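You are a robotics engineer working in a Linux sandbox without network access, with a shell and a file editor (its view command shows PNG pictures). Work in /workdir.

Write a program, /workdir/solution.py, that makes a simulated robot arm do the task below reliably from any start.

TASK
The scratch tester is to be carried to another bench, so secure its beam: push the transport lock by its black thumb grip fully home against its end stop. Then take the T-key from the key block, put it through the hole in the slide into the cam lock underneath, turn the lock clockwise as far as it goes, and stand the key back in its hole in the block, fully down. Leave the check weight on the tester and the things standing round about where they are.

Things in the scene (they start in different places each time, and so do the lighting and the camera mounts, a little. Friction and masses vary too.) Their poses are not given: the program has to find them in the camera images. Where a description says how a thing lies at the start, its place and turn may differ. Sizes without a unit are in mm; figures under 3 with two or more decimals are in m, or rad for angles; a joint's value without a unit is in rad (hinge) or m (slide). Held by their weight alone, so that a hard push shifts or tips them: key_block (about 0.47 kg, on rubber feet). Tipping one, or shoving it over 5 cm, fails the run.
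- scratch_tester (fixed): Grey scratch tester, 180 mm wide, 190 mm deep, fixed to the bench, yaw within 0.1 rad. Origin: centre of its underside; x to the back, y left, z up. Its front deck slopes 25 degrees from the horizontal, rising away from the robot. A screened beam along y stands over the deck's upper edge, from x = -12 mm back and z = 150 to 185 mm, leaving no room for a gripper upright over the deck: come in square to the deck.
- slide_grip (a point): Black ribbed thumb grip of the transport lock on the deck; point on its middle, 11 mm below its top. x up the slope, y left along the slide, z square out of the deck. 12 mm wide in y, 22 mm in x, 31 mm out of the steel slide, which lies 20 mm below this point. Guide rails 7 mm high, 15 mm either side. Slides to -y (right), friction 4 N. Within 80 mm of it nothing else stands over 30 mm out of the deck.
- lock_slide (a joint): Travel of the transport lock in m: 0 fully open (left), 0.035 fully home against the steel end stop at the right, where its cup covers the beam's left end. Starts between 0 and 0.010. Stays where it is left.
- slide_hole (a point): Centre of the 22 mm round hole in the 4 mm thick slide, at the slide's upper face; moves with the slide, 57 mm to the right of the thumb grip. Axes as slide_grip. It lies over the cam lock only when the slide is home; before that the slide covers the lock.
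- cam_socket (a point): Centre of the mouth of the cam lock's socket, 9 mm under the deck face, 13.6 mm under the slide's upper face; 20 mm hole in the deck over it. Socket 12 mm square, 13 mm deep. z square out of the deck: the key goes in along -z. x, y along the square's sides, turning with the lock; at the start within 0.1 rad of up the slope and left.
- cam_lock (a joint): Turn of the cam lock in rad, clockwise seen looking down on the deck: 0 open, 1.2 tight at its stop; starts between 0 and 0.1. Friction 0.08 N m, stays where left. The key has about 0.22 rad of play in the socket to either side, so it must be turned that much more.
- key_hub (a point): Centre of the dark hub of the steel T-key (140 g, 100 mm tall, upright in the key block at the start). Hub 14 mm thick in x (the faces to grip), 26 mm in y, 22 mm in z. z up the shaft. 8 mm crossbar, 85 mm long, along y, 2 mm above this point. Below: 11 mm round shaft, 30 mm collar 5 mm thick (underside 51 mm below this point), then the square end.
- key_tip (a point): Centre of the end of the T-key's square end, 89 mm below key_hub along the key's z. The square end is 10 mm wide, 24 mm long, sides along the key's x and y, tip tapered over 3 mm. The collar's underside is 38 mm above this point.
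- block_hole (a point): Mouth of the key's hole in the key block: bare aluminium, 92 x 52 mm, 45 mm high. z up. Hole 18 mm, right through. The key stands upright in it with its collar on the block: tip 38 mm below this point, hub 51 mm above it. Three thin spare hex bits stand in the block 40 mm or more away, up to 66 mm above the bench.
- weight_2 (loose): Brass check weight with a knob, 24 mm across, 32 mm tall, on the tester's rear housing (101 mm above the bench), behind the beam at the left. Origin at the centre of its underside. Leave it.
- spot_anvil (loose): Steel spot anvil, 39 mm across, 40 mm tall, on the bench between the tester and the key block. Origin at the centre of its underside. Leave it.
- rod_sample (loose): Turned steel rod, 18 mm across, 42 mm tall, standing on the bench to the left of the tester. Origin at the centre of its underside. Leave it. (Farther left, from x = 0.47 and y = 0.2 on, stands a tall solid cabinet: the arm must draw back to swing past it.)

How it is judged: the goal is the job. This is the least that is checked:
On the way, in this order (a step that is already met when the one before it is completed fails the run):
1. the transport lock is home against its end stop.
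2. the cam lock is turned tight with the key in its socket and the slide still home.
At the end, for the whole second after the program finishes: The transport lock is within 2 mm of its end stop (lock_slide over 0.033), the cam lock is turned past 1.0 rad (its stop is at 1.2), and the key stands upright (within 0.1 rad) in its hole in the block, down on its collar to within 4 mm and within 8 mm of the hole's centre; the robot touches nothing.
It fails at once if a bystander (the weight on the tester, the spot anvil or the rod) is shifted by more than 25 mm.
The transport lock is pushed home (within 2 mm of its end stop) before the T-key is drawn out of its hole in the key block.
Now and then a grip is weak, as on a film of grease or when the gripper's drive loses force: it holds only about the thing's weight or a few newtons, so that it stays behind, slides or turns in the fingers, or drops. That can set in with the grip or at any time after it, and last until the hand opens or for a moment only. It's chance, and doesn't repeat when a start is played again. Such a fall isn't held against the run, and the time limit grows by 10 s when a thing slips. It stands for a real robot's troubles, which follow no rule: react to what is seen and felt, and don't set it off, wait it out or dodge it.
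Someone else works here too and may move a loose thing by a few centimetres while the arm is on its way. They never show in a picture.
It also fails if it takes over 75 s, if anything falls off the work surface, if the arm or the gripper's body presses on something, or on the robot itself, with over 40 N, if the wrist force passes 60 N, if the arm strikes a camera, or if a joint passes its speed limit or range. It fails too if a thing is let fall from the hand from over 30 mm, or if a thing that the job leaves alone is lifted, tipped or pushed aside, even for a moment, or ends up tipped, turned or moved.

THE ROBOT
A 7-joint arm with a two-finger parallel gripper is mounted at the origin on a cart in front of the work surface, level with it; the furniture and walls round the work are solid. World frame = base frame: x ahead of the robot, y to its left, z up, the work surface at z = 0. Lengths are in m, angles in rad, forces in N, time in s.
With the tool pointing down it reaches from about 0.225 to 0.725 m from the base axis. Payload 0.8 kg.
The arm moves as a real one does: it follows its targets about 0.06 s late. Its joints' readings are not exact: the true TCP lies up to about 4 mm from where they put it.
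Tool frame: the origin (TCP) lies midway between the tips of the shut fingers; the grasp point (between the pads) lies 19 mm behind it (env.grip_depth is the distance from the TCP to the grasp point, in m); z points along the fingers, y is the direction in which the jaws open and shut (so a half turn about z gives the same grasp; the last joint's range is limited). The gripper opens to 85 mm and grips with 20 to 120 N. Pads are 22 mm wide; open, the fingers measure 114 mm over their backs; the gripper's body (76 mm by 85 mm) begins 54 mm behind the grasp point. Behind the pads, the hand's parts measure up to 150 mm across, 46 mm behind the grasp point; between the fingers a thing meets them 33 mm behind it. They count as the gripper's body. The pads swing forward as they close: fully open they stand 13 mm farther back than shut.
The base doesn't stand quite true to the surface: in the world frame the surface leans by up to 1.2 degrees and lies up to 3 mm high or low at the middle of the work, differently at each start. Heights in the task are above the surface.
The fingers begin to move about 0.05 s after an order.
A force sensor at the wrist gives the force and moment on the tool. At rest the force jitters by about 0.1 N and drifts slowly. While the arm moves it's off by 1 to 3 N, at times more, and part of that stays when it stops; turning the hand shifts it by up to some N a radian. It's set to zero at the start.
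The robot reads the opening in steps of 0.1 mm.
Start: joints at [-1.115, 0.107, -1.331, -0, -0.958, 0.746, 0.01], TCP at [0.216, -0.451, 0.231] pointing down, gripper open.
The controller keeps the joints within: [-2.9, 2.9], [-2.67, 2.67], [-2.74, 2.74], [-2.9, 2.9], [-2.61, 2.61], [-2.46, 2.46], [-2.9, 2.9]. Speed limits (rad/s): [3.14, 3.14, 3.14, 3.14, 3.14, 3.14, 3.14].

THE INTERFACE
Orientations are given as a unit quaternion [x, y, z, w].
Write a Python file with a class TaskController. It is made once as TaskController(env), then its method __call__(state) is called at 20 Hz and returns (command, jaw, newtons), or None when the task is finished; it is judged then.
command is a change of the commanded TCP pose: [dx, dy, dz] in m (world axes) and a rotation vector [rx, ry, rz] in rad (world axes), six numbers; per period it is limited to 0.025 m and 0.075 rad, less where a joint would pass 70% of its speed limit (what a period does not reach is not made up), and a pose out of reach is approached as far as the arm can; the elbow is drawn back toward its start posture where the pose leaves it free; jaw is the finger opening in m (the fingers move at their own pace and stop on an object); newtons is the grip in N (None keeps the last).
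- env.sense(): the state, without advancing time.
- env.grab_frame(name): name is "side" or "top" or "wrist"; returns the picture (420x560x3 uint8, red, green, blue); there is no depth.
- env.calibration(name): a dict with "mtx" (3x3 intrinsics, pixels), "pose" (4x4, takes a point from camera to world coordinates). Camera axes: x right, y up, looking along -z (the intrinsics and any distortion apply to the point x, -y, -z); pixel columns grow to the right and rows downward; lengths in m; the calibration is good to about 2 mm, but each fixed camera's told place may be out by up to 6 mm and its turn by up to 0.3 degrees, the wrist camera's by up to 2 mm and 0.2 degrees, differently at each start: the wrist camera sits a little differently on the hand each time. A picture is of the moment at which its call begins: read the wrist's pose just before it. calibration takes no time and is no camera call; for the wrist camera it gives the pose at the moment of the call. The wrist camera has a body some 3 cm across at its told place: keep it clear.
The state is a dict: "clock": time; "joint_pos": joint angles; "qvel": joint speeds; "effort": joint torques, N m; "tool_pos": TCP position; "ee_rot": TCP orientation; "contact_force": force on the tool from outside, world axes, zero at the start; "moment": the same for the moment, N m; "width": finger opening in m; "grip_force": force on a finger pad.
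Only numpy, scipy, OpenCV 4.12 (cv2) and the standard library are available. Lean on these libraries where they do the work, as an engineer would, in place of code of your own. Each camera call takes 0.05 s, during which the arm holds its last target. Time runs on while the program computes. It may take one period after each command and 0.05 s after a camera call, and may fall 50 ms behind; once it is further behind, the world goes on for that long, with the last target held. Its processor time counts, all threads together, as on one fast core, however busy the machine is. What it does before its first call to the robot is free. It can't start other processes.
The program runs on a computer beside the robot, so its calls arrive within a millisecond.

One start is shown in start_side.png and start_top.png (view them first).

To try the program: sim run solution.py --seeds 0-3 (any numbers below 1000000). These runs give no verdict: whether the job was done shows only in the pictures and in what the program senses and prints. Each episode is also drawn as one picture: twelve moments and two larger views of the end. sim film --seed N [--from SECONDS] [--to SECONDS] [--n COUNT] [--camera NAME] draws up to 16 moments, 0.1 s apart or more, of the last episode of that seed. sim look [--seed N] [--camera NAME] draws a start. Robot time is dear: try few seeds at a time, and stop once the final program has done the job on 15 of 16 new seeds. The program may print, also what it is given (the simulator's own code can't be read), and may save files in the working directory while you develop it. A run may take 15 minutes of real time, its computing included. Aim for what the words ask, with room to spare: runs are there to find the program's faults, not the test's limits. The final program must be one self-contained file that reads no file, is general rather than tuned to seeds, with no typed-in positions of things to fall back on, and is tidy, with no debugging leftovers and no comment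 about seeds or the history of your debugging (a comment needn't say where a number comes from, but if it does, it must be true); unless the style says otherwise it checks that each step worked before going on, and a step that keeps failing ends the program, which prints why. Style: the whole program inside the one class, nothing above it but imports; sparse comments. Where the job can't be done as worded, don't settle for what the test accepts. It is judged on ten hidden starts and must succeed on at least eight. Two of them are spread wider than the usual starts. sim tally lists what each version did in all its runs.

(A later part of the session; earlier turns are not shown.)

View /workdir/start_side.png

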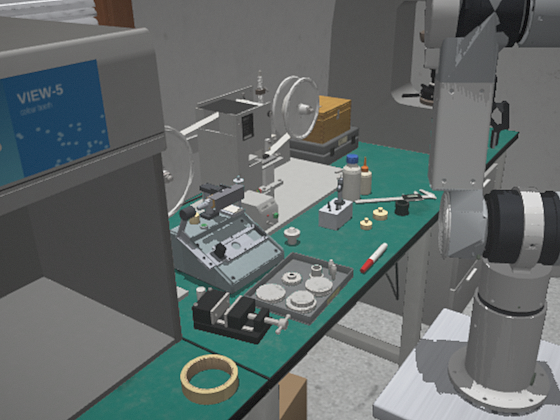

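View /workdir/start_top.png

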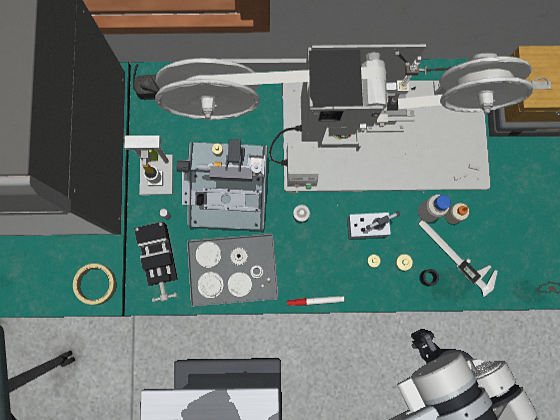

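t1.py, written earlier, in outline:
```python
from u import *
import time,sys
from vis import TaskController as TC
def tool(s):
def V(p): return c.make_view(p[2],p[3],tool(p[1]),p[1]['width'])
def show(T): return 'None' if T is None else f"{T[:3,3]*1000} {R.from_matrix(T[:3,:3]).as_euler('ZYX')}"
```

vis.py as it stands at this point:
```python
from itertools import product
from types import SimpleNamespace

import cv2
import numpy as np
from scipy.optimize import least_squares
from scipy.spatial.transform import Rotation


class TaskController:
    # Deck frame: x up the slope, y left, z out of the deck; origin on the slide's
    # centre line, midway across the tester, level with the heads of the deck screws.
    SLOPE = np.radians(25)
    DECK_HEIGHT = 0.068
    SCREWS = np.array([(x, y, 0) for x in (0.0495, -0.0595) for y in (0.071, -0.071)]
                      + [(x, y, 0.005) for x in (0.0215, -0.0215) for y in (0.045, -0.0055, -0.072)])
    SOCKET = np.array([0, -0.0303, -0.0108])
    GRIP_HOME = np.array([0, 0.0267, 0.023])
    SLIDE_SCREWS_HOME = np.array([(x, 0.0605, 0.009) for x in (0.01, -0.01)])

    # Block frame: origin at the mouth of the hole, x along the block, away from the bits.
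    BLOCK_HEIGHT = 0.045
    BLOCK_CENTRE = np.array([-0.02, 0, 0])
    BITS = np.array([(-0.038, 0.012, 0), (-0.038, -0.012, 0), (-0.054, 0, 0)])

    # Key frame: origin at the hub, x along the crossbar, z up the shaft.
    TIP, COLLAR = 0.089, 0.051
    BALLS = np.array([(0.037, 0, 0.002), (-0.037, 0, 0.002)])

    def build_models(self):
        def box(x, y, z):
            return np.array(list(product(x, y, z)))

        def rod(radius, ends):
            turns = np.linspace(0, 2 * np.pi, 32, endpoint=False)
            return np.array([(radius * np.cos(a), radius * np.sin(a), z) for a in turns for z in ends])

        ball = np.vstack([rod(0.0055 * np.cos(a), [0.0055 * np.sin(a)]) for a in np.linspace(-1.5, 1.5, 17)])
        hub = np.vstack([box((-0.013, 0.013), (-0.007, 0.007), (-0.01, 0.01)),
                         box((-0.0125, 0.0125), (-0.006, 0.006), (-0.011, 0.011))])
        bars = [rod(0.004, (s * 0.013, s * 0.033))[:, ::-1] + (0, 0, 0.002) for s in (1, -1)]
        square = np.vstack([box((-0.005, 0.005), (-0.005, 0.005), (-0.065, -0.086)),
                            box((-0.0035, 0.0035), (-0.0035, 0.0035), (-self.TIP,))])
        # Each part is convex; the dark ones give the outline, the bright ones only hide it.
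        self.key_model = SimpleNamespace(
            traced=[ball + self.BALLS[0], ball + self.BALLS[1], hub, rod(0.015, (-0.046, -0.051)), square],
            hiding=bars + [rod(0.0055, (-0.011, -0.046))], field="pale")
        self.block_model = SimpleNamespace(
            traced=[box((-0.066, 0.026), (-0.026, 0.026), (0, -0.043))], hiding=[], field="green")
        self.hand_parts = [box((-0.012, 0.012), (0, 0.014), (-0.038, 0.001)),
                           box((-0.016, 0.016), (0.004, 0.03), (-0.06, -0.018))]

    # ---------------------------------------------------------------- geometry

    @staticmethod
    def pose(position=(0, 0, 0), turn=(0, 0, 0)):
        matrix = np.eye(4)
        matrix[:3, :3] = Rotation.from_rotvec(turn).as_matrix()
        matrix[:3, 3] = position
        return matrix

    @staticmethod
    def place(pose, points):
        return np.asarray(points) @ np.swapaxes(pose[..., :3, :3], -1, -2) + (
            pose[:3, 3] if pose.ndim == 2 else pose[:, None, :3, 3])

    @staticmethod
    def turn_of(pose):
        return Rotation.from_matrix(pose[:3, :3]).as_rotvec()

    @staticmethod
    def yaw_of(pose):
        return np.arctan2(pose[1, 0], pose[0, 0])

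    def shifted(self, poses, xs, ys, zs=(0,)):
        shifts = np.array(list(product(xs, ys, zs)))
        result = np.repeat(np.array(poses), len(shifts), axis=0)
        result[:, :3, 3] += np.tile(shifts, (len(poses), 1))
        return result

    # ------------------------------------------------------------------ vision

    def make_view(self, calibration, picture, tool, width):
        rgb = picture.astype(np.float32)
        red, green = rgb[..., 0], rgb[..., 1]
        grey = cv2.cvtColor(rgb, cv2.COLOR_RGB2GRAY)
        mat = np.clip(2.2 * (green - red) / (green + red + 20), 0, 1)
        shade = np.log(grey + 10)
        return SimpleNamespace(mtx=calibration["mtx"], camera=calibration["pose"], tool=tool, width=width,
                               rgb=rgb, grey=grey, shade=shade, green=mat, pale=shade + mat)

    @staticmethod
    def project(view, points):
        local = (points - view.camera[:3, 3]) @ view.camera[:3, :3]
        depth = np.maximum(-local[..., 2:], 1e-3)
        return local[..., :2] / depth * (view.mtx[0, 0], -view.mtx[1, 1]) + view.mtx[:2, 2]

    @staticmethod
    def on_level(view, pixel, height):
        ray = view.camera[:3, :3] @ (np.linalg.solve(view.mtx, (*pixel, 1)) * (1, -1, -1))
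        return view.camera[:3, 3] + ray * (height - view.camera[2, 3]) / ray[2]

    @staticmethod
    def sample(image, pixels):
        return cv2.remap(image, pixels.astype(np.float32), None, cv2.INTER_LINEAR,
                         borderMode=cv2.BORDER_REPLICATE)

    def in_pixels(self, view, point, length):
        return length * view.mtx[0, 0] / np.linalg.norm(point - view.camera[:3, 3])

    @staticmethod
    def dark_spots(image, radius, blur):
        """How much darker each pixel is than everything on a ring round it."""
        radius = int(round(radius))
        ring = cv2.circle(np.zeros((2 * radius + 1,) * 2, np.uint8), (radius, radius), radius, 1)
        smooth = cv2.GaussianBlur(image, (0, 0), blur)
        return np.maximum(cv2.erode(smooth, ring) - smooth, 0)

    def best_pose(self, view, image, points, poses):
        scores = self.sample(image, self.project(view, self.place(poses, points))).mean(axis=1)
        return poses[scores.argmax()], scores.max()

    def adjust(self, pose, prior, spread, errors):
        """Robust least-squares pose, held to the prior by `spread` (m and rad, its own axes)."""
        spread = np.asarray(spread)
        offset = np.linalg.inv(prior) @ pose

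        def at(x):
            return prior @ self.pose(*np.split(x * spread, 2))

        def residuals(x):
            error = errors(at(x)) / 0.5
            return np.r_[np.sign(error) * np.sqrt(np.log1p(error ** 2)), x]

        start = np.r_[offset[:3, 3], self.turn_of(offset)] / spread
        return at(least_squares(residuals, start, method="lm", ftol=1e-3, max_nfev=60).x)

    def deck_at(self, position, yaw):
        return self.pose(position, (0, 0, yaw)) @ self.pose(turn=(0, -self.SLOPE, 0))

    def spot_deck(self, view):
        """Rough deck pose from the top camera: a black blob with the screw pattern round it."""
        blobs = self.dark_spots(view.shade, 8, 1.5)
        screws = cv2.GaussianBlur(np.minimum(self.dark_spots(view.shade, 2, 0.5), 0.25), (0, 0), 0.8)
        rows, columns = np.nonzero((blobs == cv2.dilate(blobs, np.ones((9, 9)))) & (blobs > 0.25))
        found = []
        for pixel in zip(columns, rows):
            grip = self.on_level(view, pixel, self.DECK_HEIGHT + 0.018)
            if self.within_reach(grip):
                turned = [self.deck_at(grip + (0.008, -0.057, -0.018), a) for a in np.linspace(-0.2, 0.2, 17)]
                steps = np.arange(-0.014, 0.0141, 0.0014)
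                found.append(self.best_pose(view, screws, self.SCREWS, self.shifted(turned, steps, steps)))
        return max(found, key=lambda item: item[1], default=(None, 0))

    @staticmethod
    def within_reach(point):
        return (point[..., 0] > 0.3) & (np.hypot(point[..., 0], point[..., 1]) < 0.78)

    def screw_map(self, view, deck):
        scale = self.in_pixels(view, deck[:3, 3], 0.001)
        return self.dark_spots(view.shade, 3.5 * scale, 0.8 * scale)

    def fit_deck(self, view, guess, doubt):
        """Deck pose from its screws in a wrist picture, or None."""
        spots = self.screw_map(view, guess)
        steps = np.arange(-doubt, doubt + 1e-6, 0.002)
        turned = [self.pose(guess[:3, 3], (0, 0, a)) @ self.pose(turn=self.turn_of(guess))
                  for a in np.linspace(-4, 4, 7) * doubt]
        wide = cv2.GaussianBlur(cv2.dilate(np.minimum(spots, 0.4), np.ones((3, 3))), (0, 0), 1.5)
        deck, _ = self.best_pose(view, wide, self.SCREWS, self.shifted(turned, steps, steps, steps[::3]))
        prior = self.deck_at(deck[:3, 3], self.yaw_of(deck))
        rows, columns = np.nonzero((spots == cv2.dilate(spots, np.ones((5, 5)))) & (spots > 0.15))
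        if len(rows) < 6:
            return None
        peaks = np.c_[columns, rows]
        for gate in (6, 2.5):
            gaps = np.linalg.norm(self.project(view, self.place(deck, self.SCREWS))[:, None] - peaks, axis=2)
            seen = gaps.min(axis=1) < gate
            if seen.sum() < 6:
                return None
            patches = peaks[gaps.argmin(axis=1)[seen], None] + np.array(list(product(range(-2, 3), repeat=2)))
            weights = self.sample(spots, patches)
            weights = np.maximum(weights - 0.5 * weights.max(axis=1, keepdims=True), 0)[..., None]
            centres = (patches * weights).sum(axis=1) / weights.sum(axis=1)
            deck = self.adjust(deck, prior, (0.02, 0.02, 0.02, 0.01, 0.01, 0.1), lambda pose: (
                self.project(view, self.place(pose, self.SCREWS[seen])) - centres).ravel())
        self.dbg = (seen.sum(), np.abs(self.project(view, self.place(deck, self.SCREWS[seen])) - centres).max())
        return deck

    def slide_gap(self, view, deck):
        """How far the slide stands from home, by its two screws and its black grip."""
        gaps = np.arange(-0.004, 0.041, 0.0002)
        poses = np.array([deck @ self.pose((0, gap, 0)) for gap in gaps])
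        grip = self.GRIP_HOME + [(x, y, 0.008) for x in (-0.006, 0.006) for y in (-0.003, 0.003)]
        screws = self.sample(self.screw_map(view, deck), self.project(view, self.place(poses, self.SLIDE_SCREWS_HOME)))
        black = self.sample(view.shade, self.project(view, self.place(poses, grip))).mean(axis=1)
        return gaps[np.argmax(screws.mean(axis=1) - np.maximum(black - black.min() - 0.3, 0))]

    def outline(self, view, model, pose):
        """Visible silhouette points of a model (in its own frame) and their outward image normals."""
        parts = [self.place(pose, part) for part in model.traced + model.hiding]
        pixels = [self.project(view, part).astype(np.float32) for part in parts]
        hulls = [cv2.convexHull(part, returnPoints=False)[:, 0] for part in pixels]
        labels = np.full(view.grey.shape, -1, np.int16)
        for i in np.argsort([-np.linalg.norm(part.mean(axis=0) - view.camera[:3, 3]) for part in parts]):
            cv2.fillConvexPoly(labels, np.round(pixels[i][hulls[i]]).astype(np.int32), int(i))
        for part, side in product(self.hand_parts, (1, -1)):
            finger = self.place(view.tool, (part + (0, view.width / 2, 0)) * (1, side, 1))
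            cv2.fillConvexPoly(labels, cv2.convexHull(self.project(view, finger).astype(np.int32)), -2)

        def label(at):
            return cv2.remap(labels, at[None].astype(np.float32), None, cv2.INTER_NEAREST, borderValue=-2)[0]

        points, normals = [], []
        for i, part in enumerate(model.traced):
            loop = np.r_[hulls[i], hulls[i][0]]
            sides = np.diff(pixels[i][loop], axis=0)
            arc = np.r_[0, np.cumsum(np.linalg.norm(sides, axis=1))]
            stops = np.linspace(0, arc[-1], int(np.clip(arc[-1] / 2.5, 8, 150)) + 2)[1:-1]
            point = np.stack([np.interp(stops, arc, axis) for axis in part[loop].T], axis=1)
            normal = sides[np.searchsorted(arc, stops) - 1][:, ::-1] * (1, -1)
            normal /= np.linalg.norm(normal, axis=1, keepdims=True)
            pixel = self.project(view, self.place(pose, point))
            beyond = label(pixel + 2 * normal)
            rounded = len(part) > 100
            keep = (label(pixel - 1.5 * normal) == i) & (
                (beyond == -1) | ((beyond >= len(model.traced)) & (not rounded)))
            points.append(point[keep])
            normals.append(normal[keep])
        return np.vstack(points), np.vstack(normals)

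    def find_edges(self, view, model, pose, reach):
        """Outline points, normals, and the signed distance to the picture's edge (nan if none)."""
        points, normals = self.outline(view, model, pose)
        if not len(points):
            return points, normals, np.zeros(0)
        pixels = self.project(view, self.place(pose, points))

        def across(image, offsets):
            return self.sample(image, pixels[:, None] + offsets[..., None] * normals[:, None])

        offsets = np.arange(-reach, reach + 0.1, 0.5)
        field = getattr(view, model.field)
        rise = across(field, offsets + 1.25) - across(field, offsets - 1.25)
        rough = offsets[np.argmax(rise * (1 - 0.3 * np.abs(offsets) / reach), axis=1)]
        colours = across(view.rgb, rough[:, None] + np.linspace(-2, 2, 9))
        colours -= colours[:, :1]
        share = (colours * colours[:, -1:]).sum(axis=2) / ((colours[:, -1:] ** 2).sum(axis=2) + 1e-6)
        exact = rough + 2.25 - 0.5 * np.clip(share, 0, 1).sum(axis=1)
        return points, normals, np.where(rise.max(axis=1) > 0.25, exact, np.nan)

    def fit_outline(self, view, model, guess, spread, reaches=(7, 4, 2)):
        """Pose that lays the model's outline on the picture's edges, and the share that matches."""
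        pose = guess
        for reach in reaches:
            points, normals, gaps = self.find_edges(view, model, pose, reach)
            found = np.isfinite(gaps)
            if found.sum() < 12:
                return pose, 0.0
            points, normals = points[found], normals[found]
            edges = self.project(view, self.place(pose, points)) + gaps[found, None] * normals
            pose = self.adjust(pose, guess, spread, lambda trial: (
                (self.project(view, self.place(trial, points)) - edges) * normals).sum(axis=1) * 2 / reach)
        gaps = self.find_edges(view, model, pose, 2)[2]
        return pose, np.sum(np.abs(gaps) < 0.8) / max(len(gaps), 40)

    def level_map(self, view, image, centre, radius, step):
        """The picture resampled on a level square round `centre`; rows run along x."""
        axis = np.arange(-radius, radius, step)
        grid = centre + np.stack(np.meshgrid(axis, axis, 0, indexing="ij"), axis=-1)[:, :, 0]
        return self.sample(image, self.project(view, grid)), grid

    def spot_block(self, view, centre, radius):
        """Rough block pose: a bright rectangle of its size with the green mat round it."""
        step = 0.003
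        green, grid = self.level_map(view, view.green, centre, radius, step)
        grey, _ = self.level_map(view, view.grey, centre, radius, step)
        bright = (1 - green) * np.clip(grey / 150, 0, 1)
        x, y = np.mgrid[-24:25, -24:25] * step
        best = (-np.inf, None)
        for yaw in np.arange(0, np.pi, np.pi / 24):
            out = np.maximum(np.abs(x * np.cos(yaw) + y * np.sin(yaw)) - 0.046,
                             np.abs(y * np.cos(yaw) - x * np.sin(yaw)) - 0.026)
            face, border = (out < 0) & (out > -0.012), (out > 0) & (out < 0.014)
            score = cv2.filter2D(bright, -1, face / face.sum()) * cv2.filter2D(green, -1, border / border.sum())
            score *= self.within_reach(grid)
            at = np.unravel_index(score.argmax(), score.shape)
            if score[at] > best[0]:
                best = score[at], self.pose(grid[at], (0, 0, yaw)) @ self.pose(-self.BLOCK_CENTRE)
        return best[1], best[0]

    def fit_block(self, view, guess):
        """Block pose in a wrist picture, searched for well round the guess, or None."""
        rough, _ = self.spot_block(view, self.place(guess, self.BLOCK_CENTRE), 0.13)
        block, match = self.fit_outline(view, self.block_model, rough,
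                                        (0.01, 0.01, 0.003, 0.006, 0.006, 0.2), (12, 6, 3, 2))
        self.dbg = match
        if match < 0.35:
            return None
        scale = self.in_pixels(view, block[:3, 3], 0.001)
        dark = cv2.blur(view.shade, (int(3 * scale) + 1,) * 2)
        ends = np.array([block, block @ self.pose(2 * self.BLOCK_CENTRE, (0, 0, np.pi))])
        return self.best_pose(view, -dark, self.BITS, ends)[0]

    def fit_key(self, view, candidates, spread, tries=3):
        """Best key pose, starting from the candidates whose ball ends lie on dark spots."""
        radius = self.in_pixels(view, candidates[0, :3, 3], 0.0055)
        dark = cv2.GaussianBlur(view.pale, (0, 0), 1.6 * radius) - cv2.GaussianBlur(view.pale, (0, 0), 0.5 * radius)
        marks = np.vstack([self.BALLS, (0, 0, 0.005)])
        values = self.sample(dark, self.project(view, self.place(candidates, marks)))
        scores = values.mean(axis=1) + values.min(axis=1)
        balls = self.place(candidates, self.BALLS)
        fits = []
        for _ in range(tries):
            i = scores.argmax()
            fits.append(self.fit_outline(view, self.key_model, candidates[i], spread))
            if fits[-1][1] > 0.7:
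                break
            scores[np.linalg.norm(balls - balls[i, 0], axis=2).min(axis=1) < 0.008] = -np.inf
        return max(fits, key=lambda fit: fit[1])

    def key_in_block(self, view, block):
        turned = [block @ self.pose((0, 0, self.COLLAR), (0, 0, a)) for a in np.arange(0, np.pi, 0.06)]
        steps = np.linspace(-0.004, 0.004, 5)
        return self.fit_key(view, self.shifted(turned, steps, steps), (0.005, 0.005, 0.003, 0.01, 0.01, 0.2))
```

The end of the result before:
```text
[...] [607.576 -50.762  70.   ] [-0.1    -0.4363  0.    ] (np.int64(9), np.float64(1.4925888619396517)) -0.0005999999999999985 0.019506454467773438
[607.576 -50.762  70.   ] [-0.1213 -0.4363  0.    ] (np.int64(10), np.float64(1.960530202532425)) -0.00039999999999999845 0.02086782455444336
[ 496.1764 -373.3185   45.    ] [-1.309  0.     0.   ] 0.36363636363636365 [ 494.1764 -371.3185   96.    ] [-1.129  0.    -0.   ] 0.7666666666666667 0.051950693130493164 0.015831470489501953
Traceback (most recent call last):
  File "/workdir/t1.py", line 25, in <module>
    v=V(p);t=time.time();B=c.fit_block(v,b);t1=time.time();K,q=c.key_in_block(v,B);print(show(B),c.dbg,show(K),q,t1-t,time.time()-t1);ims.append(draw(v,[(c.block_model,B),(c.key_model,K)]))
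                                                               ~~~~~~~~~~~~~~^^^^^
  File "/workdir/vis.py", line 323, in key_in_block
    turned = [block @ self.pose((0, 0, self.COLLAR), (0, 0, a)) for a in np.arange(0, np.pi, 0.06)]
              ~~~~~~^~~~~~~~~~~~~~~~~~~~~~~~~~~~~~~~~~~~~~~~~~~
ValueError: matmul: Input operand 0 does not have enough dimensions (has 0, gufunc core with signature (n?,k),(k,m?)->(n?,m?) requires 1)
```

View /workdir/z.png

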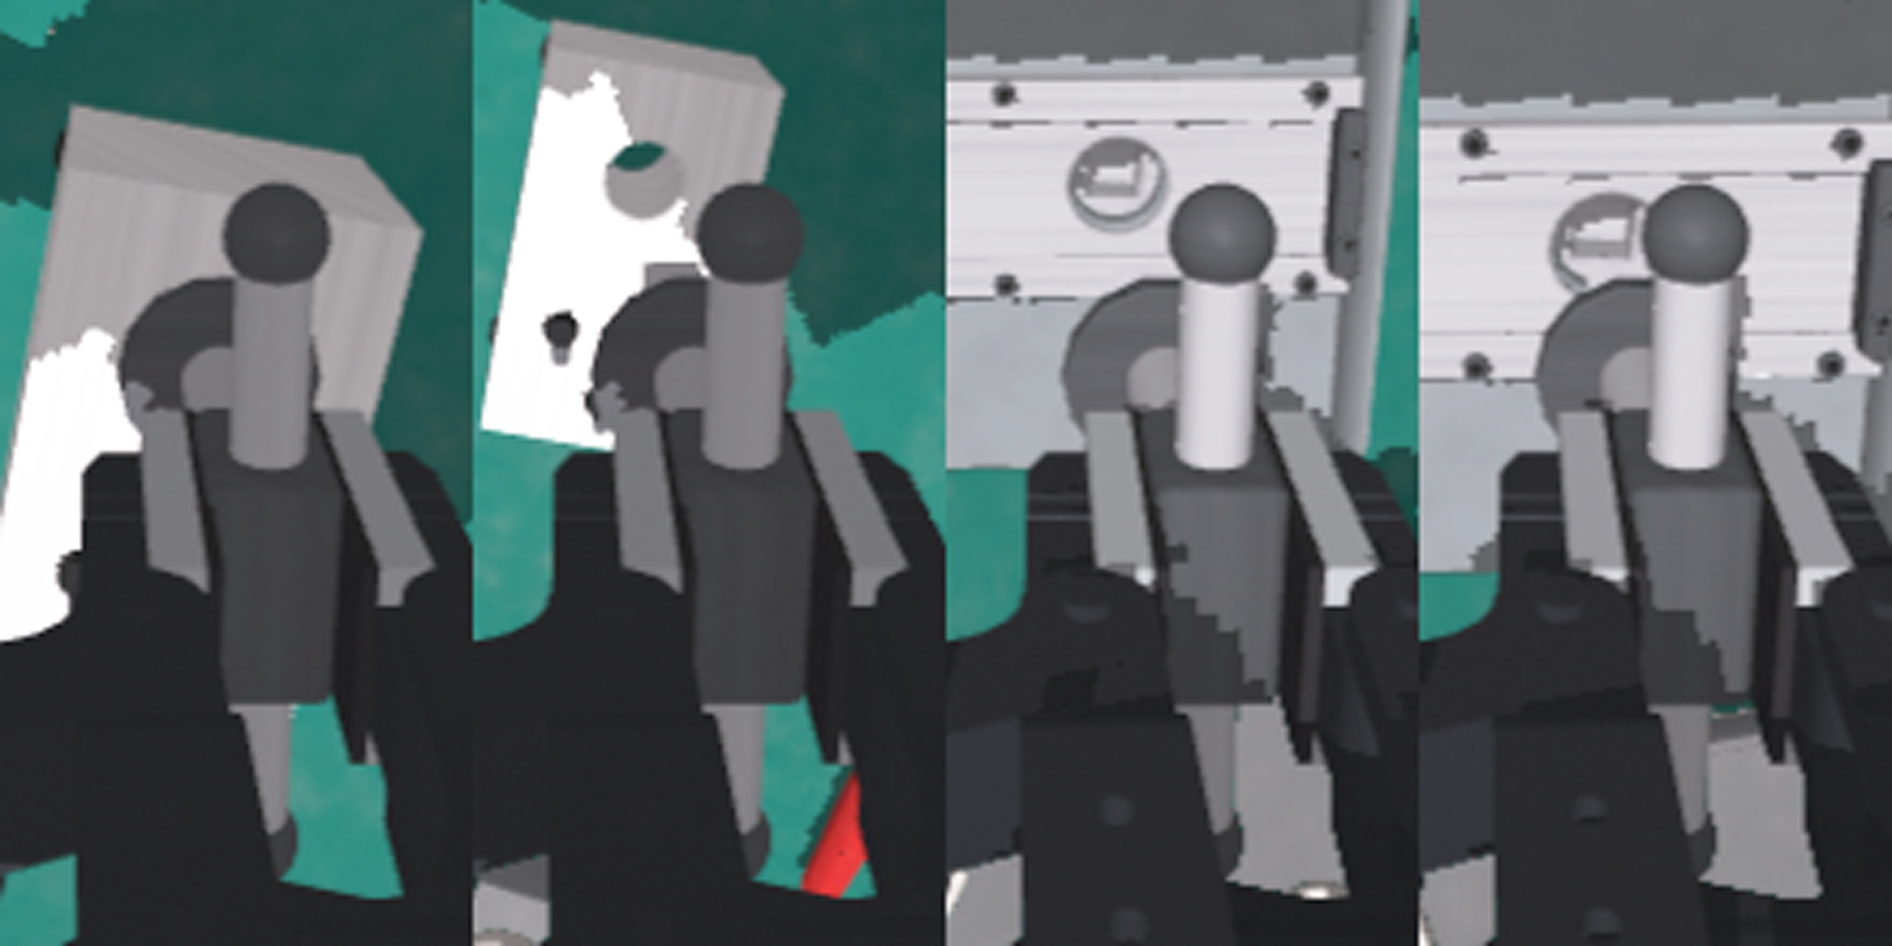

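```bash
cd /workdir; python3 - <<'E'
s=open('vis.py').read()
a=s.index("        offset = np.linalg.inv(prior) @ pose\n");b=s.index("    def deck_at")
s=s[:a]+'''        offset = np.linalg.inv(prior) @ pose
        start = np.r_[offset[:3, 3], self.turn_of(offset)] / spread

        def at(step):
            return prior @ self.pose(*np.split((start + step) * spread, 2))

        def residuals(step):
            error = errors(at(step)) / 0.5
            return np.r_[np.sign(error) * np.sqrt(np.log1p(error ** 2)), start + step]

        return at(least_squares(residuals, np.zeros(6), ftol=1e-3, max_nfev=12).x)

'''+s[b:]
open('vis.py','w').write(s)
E
python3 t1.py
```

View /workdir/z.png

```text
[613.576 -48.762  68.   ] [-0.1    -0.4363 -0.    ] 0.044369135 0.05821514129638672
[ 489.8236 -330.6815   45.    ] [1.8326 0.     0.    ] 0.71017 0.29935216903686523
[607.5634 -50.3567  68.4578] [-0.1128 -0.4384 -0.0032] (np.int64(10), np.float64(0.7009279704017501)) 0.025000000000000012 0.022937536239624023
[607.34   -50.6891  68.0301] [-0.1125 -0.4372  0.0007] (np.int64(10), np.float64(0.9116747222168158)) 0.025000000000000012 0.02063441276550293
[607.3636 -50.5142  66.2833] [-0.1082 -0.4383  0.0035] (np.int64(9), np.float64(1.347708218039429)) 0.026000000000000013 0.021674394607543945
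[607.8151 -50.8098  68.1065] [-0.1138 -0.4358  0.0017] (np.int64(9), np.float64(1.1010148947080438)) 0.025400000000000013 0.020680665969848633
[607.3922 -49.1281  67.4724] [-0.1134 -0.4389  0.0067] (np.int64(8), np.float64(1.2903236817698485)) 0.024200000000000013 0.020962238311767578
[608.2037 -51.0641  67.7851] [-0.1151 -0.4339  0.0055] (np.int64(9), np.float64(0.501916605346338)) 0.025600000000000015 0.020189285278320312
[607.1498 -50.358   66.3837] [-0.1094 -0.4411  0.0047] (np.int64(7), np.float64(1.341081622086108)) 0.025800000000000014 0.02227306365966797
[607.3513 -51.1155  67.9007] [-0.1119 -0.4425  0.0068] (np.int64(9), np.float64(0.7831062649133287)) 1.734723475976807e-18 0.022258996963500977
[607.3131 -51.5064  67.5947] [-0.114  -0.4405  0.0109] (np.int64(9), np.float64(1.0419756043199868)) -0.00019999999999999836 0.02236461639404297
[607.1108 -50.8915  68.5294] [-0.1126 -0.4414  0.0019] (np.int64(10), np.float64(1.6726645683085053)) 1.734723475976807e-18 0.020207881927490234
[607.4886 -50.6695  68.8132] [-0.1121 -0.4403  0.0059] (np.int64(9), np.float64(1.6878523071102336)) -0.00019999999999999836 0.020383596420288086
[607.6467 -50.7519  68.5914] [-0.1131 -0.4427  0.0084] (np.int64(9), np.float64(1.964466548142525)) -0.00019999999999999836 0.01953721046447754
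[607.3721 -50.8221  68.6519] [-0.1122 -0.4422  0.0012] (np.int64(10), np.float64(1.9470206028962593)) 1.734723475976807e-18 0.021147966384887695
[ 494.1967 -370.7221   44.4583] [-1.3249  0.0008 -0.0023] 0.9693877551020408 [ 493.9444 -371.6666   92.997 ] [-1.1431  0.0118 -0.0043] 0.896551724137931 0.05426454544067383 0.017322301864624023
[ 494.1719 -370.7855   44.3788] [-1.324  -0.0002 -0.0071] 0.95 [ 493.8131 -371.7102   92.6543] [-1.1438  0.0129 -0.006 ] 0.9594594594594594 0.05811786651611328 0.02237415313720703
[ 494.0686 -370.8631   44.2804] [-1.3222 -0.0003 -0.0037] 0.9084507042253521 [ 493.7595 -371.7768   93.2381] [-1.1465  0.0208 -0.0016] 0.9072164948453608 0.06154680252075195 0.020923137664794922
Traceback (most recent call last):
  File "/workdir/t1.py", line 25, in <module>
    v=V(p);t=time.time();B=c.fit_block(v,b);t1=time.time();K,q=c.key_in_block(v,B);print(show(B),c.dbg,show(K),q,t1-t,time.time()-t1);ims.append(draw(v,[(c.block_model,B),(c.key_model,K)]))
                                                               ~~~~~~~~~~~~~~^^^^^
  File "/workdir/vis.py", line 323, in key_in_block
    turned = [block @ self.pose((0, 0, self.COLLAR), (0, 0, a)) for a in np.arange(0, np.pi, 0.06)]
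              ~~~~~~^~~~~~~~~~~~~~~~~~~~~~~~~~~~~~~~~~~~~~~~~~~
ValueError: matmul: Input operand 0 does not have enough dimensions (has 0, gufunc core with signature (n?,k),(k,m?)->(n?,m?) requires 1)
```

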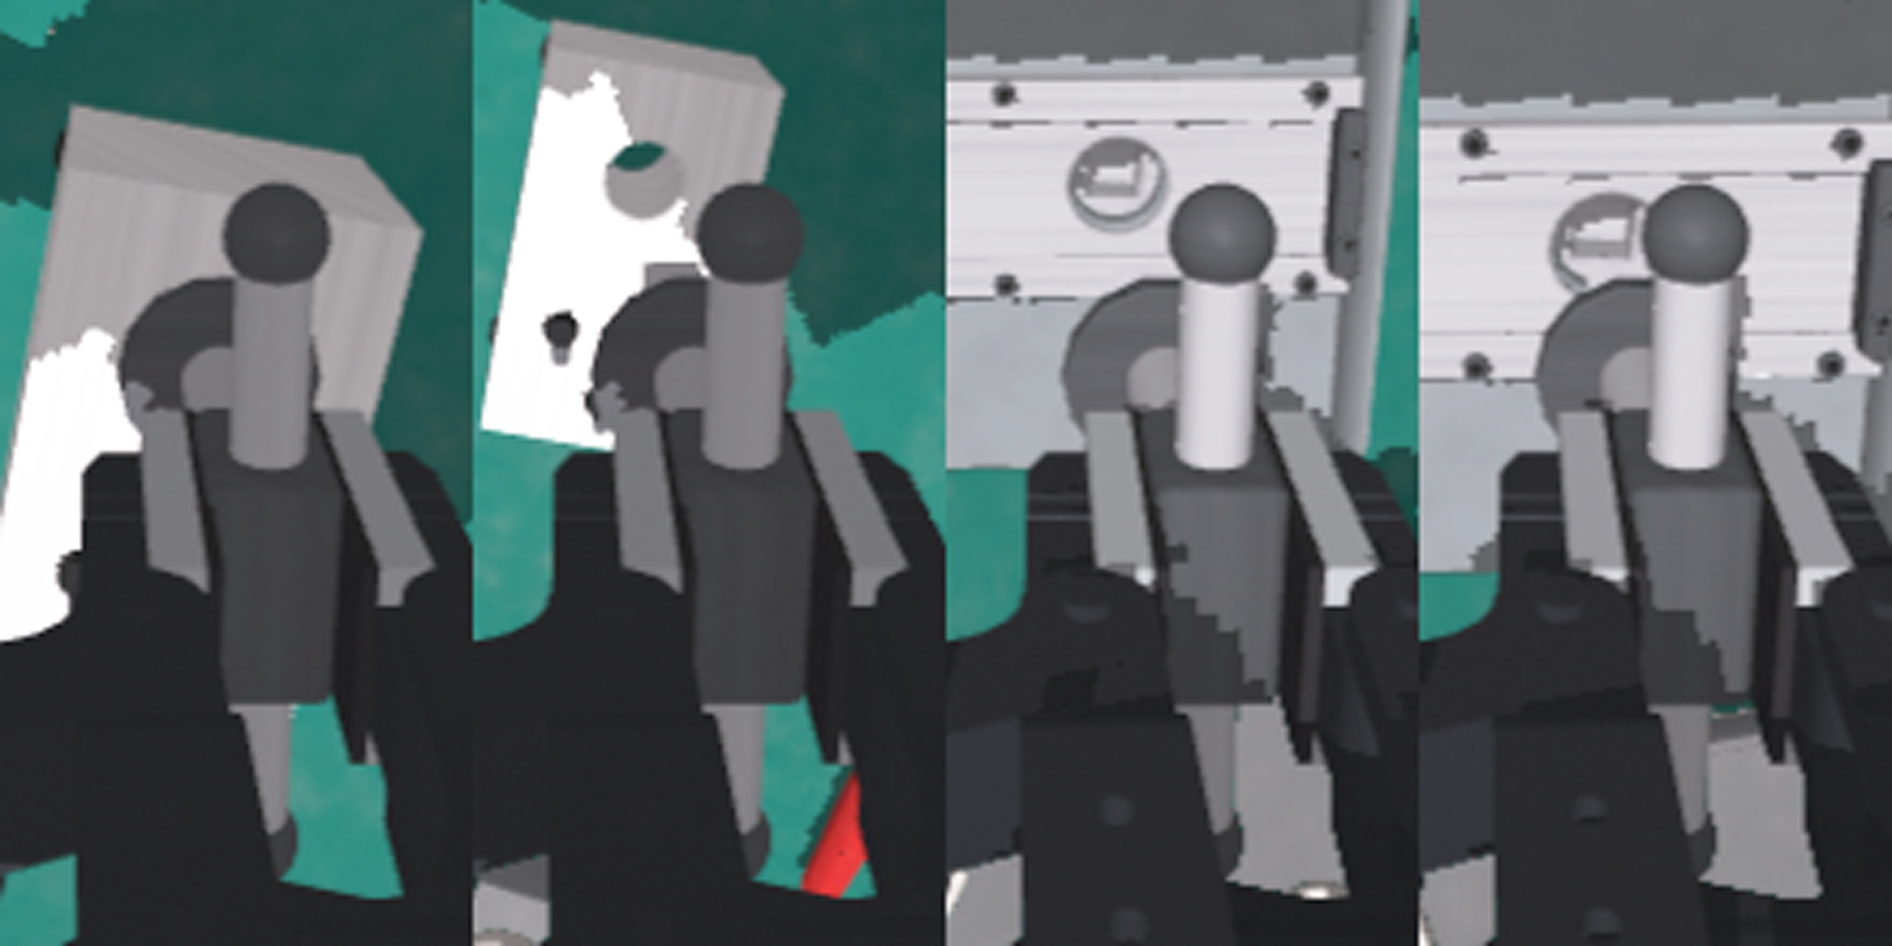

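```bash
cd /workdir; cat > t2.py <<'E'
from t1 import *
P1,_=pickle.load(open('d/p1.pkl','rb'));P2,_=pickle.load(open('d/p2.pkl','rb'))
b=c.pose((.494,-.371,.045),(0,0,-1.32))
v=V(P1[3]);r,s=c.spot_block(v,c.place(b,c.BLOCK_CENTRE),.13);print(show(r),s)
for re in ((12,),(12,6),(12,6,3,2)):
    B,q=c.fit_outline(v,c.block_model,r,(0.01, 0.01, 0.003, 0.006, 0.006, 0.2),re);print(show(B),q)
ims=[draw(v,[(c.block_model,r)],90,3),draw(v,[(c.block_model,B)],90,3)]
H=c.pose((0,0,-.0187),(np.pi,0,0))
for p in P1[:3]+P2[6:15]:
    v=V(p)
    if p[1]['width']<.02: K,q=c.fit_outline(v,c.key_model,v.tool@H,(.005,.002,.005,.005,.1,.005));E=np.linalg.inv(v.tool@H)@K;print('hand',show(E),q,c.place(E,[0,0,-.089])*1e3)
    else: K,q=c.key_in_block(v,b);print(show(K),q)
    P,n,g=c.find_edges(v,c.key_model,K,2);mm=1/c.in_pixels(v,K[:3,3],.001)
    print('   ',[(nm,m.sum(),round(float(np.nanmedian(g[m]))*mm,2)) for nm,m in (('ball',abs(P[:,0])>.025),('hub',(abs(P[:,0])<.02)&(P[:,2]>-.02)),('col',(P[:,2]<-.04)&(P[:,2]>-.055)),('sq',P[:,2]<-.06)) if np.isfinite(g[m]).any()])
    if len(ims)<9 and (p[1]['width']<.06): ims.append(draw(v,[(c.key_model,K)],54,5))
save('z.png',np.vstack([np.hstack(ims[i:i+3]) for i in (0,3,6)]))
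E
python3 t2.py
```

View /workdir/z.png

```text
[ 485.8601 -333.3072   45.    ] [1.8326 0.     0.    ] 0.64207274
[ 484.1401 -333.5642   45.5221] [ 1.816  -0.     -0.0008] 0.8682170542635659
[ 484.1799 -333.4821   45.3411] [ 1.8133 -0.0004 -0.0024] 0.8682170542635659
[ 483.9877 -333.5511   44.5846] [ 1.8119 -0.0021 -0.0075] 0.875968992248062
[ 493.9528 -371.6834   93.1284] [-1.143   0.0109 -0.0039] 0.896551724137931
    [('ball', np.int64(20), np.float64(0.02)), ('hub', np.int64(22), np.float64(-0.19)), ('col', np.int64(16), np.float64(-0.15))]
[ 493.7998 -371.7042   92.6161] [-1.1437  0.0126 -0.0049] 0.9466666666666667
    [('ball', np.int64(26), np.float64(-0.01)), ('hub', np.int64(30), np.float64(-0.12)), ('col', np.int64(19), np.float64(-0.06))]
[ 493.758  -371.7755   93.2422] [-1.1465  0.0208 -0.0013] 0.9072164948453608
    [('ball', np.int64(31), np.float64(0.04)), ('hub', np.int64(42), np.float64(-0.13)), ('col', np.int64(24), np.float64(-0.02))]
[ 493.9244 -371.5789   92.7562] [-1.1458  0.0126 -0.0004] 0.9493670886075949
    [('ball', np.int64(25), np.float64(-0.04)), ('hub', np.int64(30), np.float64(-0.25)), ('col', np.int64(24), np.float64(-0.28))]
[ 495.3343 -369.2597   99.0309] [0.758  0.0218 0.0149] 0.2
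    [('hub', np.int64(80), np.float64(0.04)), ('col', np.int64(41), np.float64(0.26)), ('sq', np.int64(9), np.float64(-0.09))]
hand [-1.5587 -1.5511 -4.6406] [-0.0016  0.0288  0.0058] 0.6901408450704225 [ -4.1195  -1.0326 -93.6022]
    [('ball', np.int64(40), np.float64(0.02)), ('hub', np.int64(14), np.float64(-0.05)), ('col', np.int64(12), np.float64(0.07)), ('sq', np.int64(5), np.float64(-1.06))]
hand [-1.5682 -1.5732 -4.6398] [-0.0009  0.0293  0.0036] 0.6388888888888888 [ -4.1783  -1.2481 -93.601 ]
    [('ball', np.int64(41), np.float64(0.04)), ('hub', np.int64(13), np.float64(-0.02)), ('col', np.int64(12), np.float64(-0.03)), ('sq', np.int64(6), np.float64(-0.93))]
hand [-1.3502 -1.5728 -4.393 ] [0.0003 0.0191 0.0007] 0.7297297297297297 [ -3.0459  -1.507  -93.3768]
    [('ball', np.int64(40), np.float64(0.02)), ('hub', np.int64(14), np.float64(-0.01)), ('col', np.int64(13), np.float64(-0.2)), ('sq', np.int64(7), np.float64(0.21))]
hand [-1.3344 -1.4839 -4.2103] [0.0002 0.0192 0.002 ] 0.6756756756756757 [ -3.0428  -1.3024 -93.1937]
    [('ball', np.int64(40), np.float64(0.02)), ('hub', np.int64(14), np.float64(-0.12)), ('col', np.int64(14), np.float64(0.18)), ('sq', np.int64(6), np.float64(-1.52))]
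hand [-1.5171 -1.4697 -4.3409] [-0.0025  0.0266  0.0058] 0.647887323943662 [ -3.8787  -0.9455 -93.308 ]
    [('ball', np.int64(41), np.float64(0.05)), ('hub', np.int64(14), np.float64(-0.04)), ('col', np.int64(12), np.float64(0.06)), ('sq', np.int64(4), np.float64(-1.48))]
hand [-1.4705 -1.4841 -4.3231] [-0.0004  0.0272  0.0068] 0.6901408450704225 [ -3.8931  -0.8758 -93.288 ]
    [('ball', np.int64(41), np.float64(0.02)), ('hub', np.int64(14), np.float64(-0.15)), ('col', np.int64(12), np.float64(0.08)), ('sq', np.int64(4), np.float64(-1.43))]
hand [-1.5391 -1.6675 -4.6372] [-0.0003  0.0266  0.0039] 0.5915492957746479 [ -3.9096  -1.3195 -93.6049]
    [('ball', np.int64(40), np.float64(-0.02)), ('hub', np.int64(13), np.float64(0.0)), ('col', np.int64(11), np.float64(-0.01)), ('sq', np.int64(7), np.float64(-0.53))]
```

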